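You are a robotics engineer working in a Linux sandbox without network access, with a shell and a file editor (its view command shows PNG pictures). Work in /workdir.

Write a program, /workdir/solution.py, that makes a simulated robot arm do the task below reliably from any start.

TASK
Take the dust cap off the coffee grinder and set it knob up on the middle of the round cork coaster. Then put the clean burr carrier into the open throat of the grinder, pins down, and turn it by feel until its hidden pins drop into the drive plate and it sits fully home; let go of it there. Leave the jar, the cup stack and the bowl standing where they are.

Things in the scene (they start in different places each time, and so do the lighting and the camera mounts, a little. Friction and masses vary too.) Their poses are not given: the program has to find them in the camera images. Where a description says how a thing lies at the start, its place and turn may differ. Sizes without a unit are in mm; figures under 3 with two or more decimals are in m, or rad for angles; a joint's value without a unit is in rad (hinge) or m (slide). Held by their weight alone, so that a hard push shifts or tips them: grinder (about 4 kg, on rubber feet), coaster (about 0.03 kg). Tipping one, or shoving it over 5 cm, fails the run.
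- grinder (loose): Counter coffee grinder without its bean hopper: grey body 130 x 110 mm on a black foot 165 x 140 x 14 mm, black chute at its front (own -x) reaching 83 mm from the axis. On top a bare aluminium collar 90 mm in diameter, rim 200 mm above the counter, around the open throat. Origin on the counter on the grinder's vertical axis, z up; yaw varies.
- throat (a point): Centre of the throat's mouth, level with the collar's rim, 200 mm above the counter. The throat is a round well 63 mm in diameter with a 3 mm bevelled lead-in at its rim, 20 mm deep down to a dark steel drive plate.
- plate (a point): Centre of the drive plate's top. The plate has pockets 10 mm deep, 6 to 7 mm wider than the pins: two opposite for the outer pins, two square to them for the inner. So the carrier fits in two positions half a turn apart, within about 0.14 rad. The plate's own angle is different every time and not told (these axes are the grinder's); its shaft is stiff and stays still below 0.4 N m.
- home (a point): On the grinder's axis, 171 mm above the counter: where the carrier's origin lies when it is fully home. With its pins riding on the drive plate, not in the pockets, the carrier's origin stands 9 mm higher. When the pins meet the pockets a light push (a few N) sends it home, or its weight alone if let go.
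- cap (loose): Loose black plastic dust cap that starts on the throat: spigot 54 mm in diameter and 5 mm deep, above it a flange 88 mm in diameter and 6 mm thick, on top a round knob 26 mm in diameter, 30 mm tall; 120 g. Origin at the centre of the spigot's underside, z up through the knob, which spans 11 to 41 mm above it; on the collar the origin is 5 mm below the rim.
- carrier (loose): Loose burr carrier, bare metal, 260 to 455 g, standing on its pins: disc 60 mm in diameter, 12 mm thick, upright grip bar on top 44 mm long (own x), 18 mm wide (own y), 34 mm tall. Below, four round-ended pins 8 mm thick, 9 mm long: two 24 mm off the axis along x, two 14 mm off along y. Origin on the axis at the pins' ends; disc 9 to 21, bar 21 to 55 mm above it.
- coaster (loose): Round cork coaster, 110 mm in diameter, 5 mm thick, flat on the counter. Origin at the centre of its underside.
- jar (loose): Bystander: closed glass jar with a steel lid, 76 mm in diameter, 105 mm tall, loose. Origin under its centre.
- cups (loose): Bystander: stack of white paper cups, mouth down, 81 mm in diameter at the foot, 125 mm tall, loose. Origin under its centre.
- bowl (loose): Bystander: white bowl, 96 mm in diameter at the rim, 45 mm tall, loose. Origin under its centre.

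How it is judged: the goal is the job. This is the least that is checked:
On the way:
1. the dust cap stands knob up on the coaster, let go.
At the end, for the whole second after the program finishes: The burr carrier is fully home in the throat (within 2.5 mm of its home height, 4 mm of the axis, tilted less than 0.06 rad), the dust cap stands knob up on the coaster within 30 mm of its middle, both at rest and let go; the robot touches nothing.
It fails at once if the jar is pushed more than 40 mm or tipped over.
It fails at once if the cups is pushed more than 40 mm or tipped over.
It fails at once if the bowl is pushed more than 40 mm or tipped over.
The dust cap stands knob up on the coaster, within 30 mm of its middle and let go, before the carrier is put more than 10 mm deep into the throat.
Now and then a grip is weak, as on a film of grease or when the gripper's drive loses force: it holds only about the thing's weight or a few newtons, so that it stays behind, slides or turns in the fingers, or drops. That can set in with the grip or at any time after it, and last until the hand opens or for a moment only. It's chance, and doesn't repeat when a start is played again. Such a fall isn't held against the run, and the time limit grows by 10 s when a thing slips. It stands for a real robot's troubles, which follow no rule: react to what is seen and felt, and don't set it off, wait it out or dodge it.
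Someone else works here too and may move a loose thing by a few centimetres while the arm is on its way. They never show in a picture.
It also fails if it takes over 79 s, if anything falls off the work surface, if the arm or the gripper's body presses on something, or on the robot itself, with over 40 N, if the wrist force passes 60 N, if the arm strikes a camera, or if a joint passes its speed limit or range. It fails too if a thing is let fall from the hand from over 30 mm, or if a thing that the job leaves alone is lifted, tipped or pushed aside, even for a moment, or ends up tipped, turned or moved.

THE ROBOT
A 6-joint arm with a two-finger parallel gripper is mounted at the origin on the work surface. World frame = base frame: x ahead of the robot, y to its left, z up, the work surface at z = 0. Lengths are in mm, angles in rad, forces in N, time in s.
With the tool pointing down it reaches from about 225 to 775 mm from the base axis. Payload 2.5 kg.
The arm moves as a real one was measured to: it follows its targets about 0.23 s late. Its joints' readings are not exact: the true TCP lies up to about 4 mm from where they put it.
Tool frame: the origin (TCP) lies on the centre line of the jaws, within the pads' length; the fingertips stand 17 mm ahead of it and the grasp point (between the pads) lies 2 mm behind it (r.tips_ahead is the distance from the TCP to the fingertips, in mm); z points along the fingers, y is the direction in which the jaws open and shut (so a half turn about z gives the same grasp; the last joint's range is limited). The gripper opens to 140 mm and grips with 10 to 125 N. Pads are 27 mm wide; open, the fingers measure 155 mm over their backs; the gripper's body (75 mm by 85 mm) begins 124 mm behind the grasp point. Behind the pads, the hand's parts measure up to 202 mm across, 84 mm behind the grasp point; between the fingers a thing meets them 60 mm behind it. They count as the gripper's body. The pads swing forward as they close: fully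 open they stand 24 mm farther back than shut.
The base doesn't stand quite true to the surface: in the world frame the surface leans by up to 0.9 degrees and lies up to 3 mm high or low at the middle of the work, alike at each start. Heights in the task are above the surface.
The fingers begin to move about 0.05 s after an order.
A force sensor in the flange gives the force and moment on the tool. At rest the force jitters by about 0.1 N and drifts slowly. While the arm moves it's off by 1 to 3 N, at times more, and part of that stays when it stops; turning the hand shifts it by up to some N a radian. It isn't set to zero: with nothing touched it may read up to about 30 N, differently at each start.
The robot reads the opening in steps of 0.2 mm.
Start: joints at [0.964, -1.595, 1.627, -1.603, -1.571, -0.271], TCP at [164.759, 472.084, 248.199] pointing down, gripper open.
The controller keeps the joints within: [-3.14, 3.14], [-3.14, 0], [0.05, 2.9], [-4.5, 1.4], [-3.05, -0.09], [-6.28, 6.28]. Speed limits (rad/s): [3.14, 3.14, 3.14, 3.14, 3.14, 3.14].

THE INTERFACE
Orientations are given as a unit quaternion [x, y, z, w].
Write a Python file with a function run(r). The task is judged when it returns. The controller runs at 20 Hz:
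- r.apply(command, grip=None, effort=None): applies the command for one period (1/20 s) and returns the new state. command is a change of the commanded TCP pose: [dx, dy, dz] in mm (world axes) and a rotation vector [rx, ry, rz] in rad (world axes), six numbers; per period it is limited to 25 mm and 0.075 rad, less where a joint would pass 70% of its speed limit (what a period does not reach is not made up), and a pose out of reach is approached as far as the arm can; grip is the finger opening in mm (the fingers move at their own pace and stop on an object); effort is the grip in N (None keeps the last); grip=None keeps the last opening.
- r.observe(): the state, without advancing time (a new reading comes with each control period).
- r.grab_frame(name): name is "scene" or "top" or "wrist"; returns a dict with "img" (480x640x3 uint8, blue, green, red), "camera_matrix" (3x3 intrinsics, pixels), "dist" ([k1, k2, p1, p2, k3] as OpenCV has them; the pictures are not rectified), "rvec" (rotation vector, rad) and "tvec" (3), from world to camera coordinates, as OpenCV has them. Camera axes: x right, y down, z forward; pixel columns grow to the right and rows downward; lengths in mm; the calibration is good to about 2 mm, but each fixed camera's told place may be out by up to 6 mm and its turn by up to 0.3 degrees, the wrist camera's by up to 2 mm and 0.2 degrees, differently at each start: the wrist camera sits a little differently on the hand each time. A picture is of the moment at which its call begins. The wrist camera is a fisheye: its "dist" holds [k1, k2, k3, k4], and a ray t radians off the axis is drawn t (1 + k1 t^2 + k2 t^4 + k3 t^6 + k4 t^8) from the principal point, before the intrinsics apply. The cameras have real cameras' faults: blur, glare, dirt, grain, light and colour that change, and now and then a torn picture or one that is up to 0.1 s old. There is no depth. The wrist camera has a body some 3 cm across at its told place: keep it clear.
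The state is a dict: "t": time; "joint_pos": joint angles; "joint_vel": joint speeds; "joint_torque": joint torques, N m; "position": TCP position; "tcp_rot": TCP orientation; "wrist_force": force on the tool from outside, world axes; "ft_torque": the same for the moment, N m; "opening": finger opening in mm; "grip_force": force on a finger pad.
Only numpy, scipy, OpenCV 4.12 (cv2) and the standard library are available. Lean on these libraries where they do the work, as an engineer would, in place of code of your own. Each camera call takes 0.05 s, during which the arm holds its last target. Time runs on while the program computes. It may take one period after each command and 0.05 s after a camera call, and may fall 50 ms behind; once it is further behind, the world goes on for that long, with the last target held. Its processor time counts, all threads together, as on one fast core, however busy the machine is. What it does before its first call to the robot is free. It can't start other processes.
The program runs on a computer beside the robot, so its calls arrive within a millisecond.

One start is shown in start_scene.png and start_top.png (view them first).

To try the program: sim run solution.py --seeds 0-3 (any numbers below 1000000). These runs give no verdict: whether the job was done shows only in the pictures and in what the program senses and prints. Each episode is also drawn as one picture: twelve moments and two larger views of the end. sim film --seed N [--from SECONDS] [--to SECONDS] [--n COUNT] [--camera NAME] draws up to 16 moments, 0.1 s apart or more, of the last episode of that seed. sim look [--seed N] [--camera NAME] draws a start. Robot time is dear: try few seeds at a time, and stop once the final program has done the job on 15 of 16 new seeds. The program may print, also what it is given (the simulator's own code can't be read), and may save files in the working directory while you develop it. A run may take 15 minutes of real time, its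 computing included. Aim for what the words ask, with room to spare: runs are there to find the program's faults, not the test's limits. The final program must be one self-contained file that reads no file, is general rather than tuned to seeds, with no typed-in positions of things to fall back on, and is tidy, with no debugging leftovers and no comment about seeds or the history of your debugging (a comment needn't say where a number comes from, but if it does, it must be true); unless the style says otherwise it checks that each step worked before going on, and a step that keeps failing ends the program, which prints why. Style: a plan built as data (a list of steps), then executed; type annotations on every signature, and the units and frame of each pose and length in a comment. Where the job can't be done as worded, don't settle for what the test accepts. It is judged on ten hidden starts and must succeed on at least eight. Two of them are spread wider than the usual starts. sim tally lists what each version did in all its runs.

View /workdir/start_scene.png

View /workdir/start_top.png

```bash
cd /workdir; ls -la; sim --help; sim run --help; sim look --help; sim film --help; nproc; python3 -V
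```

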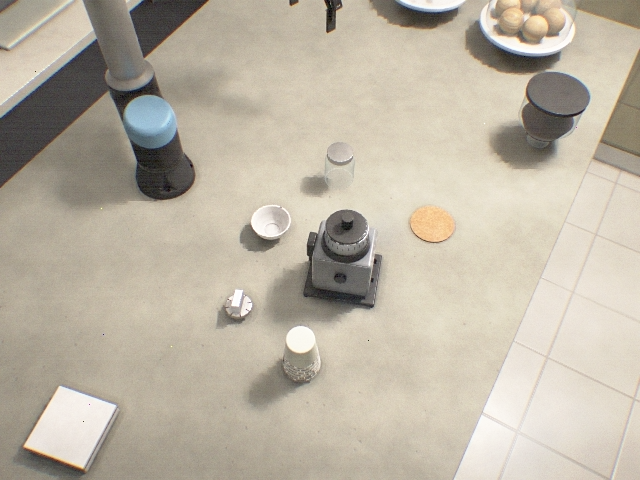

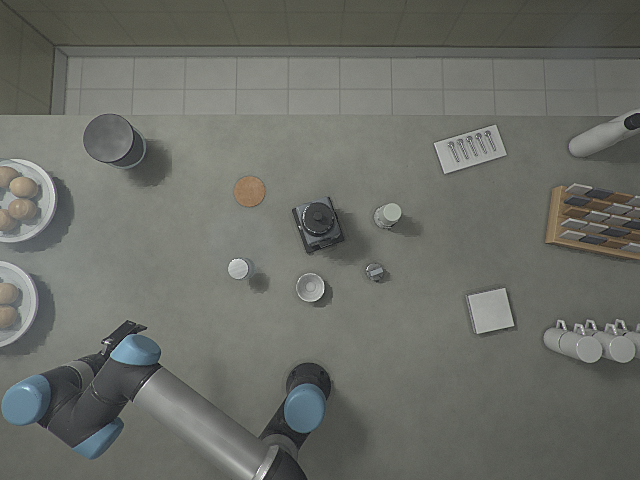

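```text
total 900
drwxr-xr-x  3 agent agent   4096 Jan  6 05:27 .
drwxr-xr-x 23 root  root    4096 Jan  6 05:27 ..
drwxr-xr-x  2 agent agent   4096 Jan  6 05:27 pics
-rw-r--r--  1 agent agent 462666 Jan  1  1970 start_scene.png
-rw-r--r--  1 agent agent 445815 Jan  1  1970 start_top.png
usage: sim [-h] {run,look,film,tally} ...

positional arguments:
  {run,look,film,tally}

options:
  -h, --help            show this help message and exit
usage: sim run [-h] [--seeds SEEDS] [--film] program

positional arguments:
  program

options:
  -h, --help     show this help message and exit
  --seeds SEEDS
  --film
usage: sim look [-h] [--seed SEED] [--camera CAMERA]

options:
  -h, --help       show this help message and exit
  --seed SEED
  --camera CAMERA
usage: sim film [-h] [--seed SEED] [--from START] [--to STOP] [--n N]
                [--camera CAMERA]

options:
  -h, --help       show this help message and exit
  --seed SEED
  --from START
  --to STOP
  --n N
  --camera CAMERA
4
Python 3.13.15
```

```bash
cd /workdir; for s in 1 2 3; do for c in scene top wrist; do sim look --seed $s --camera $c; done; done; ls pics; sim tally; python3 -c "import cv2,scipy,numpy;print(cv2.__version__,scipy.__version__,numpy.__version__)"; pip list 2>/dev/null
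```

```text
picture: /workdir/pics/look_1.png
picture: /workdir/pics/look_2.png
picture: /workdir/pics/look_3.png
picture: /workdir/pics/look_4.png
picture: /workdir/pics/look_5.png
picture: /workdir/pics/look_6.png
picture: /workdir/pics/look_7.png
picture: /workdir/pics/look_8.png
picture: /workdir/pics/look_9.png
look_1.png
look_2.png
look_3.png
look_4.png
look_5.png
look_6.png
look_7.png
look_8.png
look_9.png
no runs yet
4.12.0 1.16.1 2.3.5
```

```bash
cd /workdir; python3 -c "
import cv2,numpy as np
I=[cv2.imread(f'pics/look_{i}.png') for i in range(1,10)]
print([i.shape for i in I])
cv2.imwrite('m.png',np.vstack([np.hstack(I[k*3:k*3+3]) for k in range(3)]))"
```

View /workdir/m.png

```text
[(480, 640, 3), (480, 640, 3), (480, 640, 3), (480, 640, 3), (480, 640, 3), (480, 640, 3), (480, 640, 3), (480, 640, 3), (480, 640, 3)]
```

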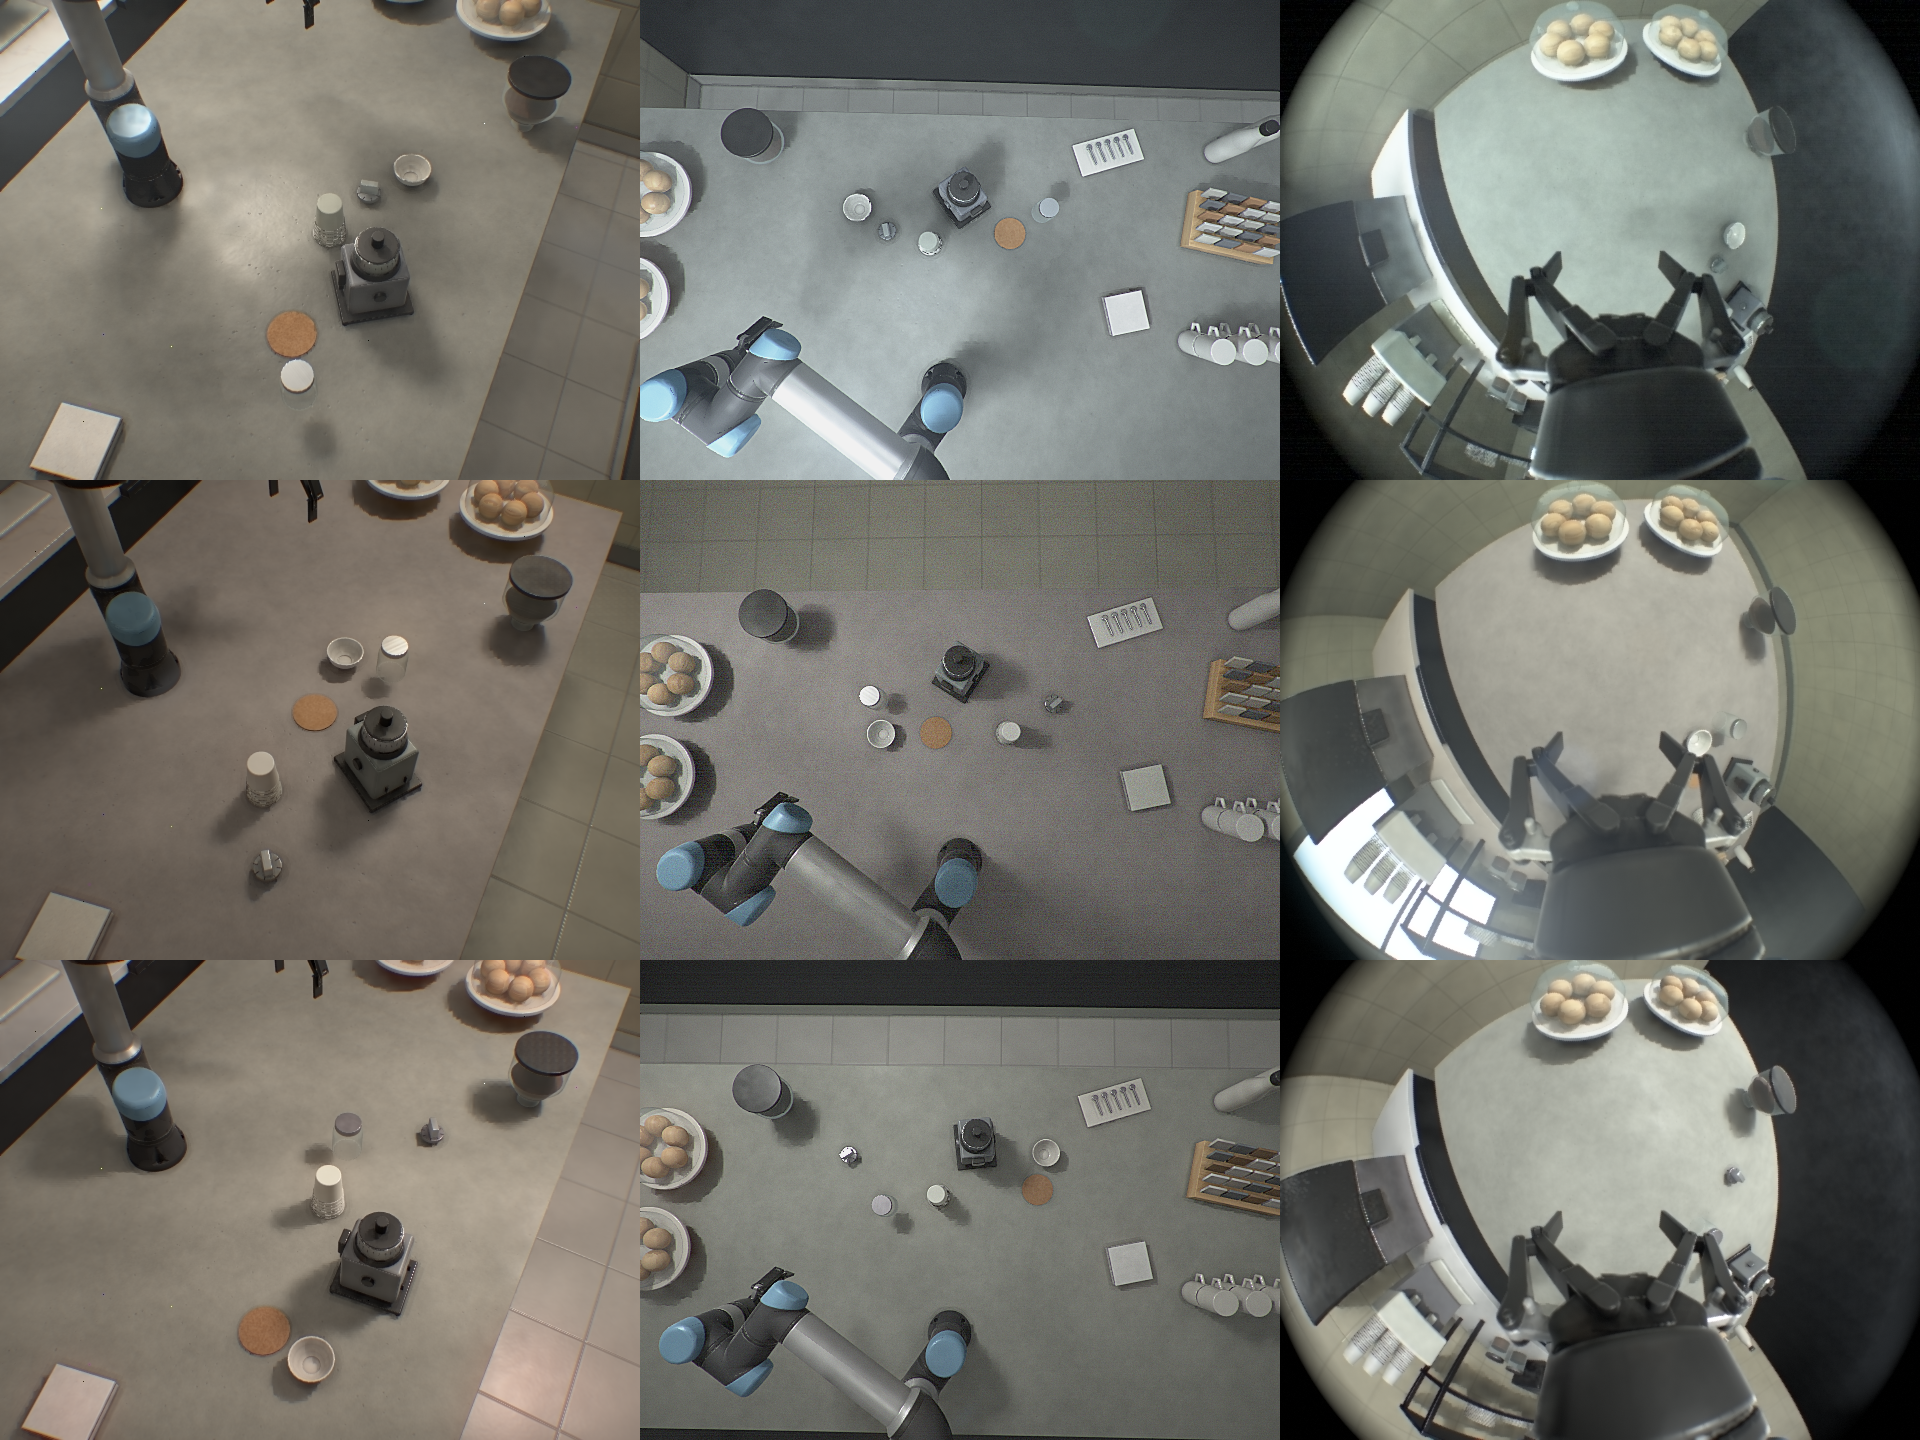

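```bash
cd /workdir; mkdir -p data; cat > probe0.py <<'E'
import numpy as np, pickle, time, os
def run(r):
    s=r.observe()
    print(s, r.tips_ahead, [a for a in dir(r) if not a.startswith('_')])
    out={'s':s}
    for n in ('scene','top','wrist'):
        out[n]=[r.grab_frame(n) for _ in range(3)]
        print(n,{k:np.round(v,4).tolist() for k,v in out[n][0].items() if k!='img'})
    k=len(os.listdir('data'))
    pickle.dump(out,open(f'data/start_{time.time():.3f}.pkl','wb'))
E
time sim run probe0.py --seeds 0-1; ls data
```

```text
seed 0: ran (1.75 s)
  peaks (forces smoothed over 0.04 s; joint_speed as a share of its limit): {'wrist_N': 0.02, 'joint_speed': 0.0}
  printed:
    {'t': 0.0, 'joint_pos': array([ 0.963672, -1.594512,  1.627248, -1.603488, -1.5708  , -0.271356]), 'joint_vel': array([ 0.00112118, -0.00072009, -0.00109287, -0.00154663, -0.00128758,
           -0.00013392]), 'joint_torque': array([-4.34404991e-02, -2.25518186e+01, -2.37069302e+01, -2.68171633e+00,
           -2.35537891e-02,  1.51882960e-02]), 'position': array([164.76003027, 472.0615123 , 248.17983606]), 'tcp_rot': array([ 8.15320393e-01,  5.79010065e-01, -2.02256015e-05,  9.24739639e-06]), 'wrist_force': array([  4.23470291,   7.90060826, -13.21830489]), 'ft_torque': array([ 0.19471015, -0.24658908, -0.08436346]), 'grip_force': 0.0, 'opening': 140.049} 17.0 ['PlanningError', 'apply', 'grab_frame', 'observe', 'tips_ahead']
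    scene {'camera_matrix': [[616.6667, 0.0, 319.5], [0.0, 616.6667, 239.5], [0.0, 0.0, 1.0]], 'dist': [0.0, 0.0, 0.0, 0.0, 0.0], 'rvec': [2.4493, 0.6324, -0.2], 'tvec': [-402.9441, -140.8861, 1627.4946]}
    top {'camera_matrix': [[366.18, 0.0, 321.49], [0.0, 366.23, 235.12], [0.0, 0.0, 1.0]], 'dist': [-0.033, 0.0374, 0.0003, -0.0001, -0.013], 'rvec': [2.1826, -2.1591, 0.094], 'tvec': [-40.1194, 500.0314, 1244.3969]}
    wrist {'camera_matrix': [[152.5, 0.0, 320.5], [0.0, 152.2, 237.15], [0.0, 0.0, 1.0]], 'dist': [0.1013, -0.0175, 0.0, 0.0], 'rvec': [-2.8552, 0.4837, 0.0604], 'tvec': [15.3001, 452.3624, 584.6154]}
seed 1: ran (1.75 s)
  peaks (forces smoothed over 0.04 s; joint_speed as a share of its limit): {'wrist_N': 0.02, 'joint_speed': 0.0}
  printed:
    {'t': 0.0, 'joint_pos': array([ 0.963708, -1.594488,  1.6272  , -1.603524, -1.570788, -0.271284]), 'joint_vel': array([-0.0003782 ,  0.00033687, -0.00077308, -0.00073447,  0.00288474,
            0.00175796]), 'joint_torque': array([-3.52298531e-02, -2.26014683e+01, -2.36881906e+01, -2.67609344e+00,
            1.82858356e-02,  3.53021332e-02]), 'position': array([164.75699554, 472.09441646, 248.19548051]), 'tcp_rot': array([ 8.15330816e-01,  5.78995389e-01,  5.95882185e-06, -6.57561100e-06]), 'wrist_force': array([ 1.11064237, -7.70192103, -3.41310654]), 'ft_torque': array([-0.07868502,  0.03224198, -0.08887378]), 'grip_force': 0.0, 'opening': 140.049} 17.0 ['PlanningError', 'apply', 'grab_frame', 'observe', 'tips_ahead']
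    scene {'camera_matrix': [[616.6667, 0.0, 319.5], [0.0, 616.6667, 239.5], [0.0, 0.0, 1.0]], 'dist': [0.0, 0.0, 0.0, 0.0, 0.0], 'rvec': [2.4929, 0.5719, -0.1893], 'tvec': [-434.5578, -145.306, 1601.5843]}
    top {'camera_matrix': [[366.18, 0.0, 321.49], [0.0, 366.23, 235.12], [0.0, 0.0, 1.0]], 'dist': [-0.033, 0.0374, 0.0003, -0.0001, -0.013], 'rvec': [2.198, -2.1646, 0.1261], 'tvec': [-53.6194, 501.4388, 1223.9297]}
    wrist {'camera_matrix': [[152.5, 0.0, 320.5], [0.0, 152.2, 237.15], [0.0, 0.0, 1.0]], 'dist': [0.1013, -0.0175, 0.0, 0.0], 'rvec': [-2.8552, 0.4837, 0.0604], 'tvec': [15.2996, 452.3624, 584.6152]}
2 run
start_1799213361.326.pkl
start_1799213361.917.pkl

real	0m5.951s
user	0m0.026s
sys	0m0.000s
```

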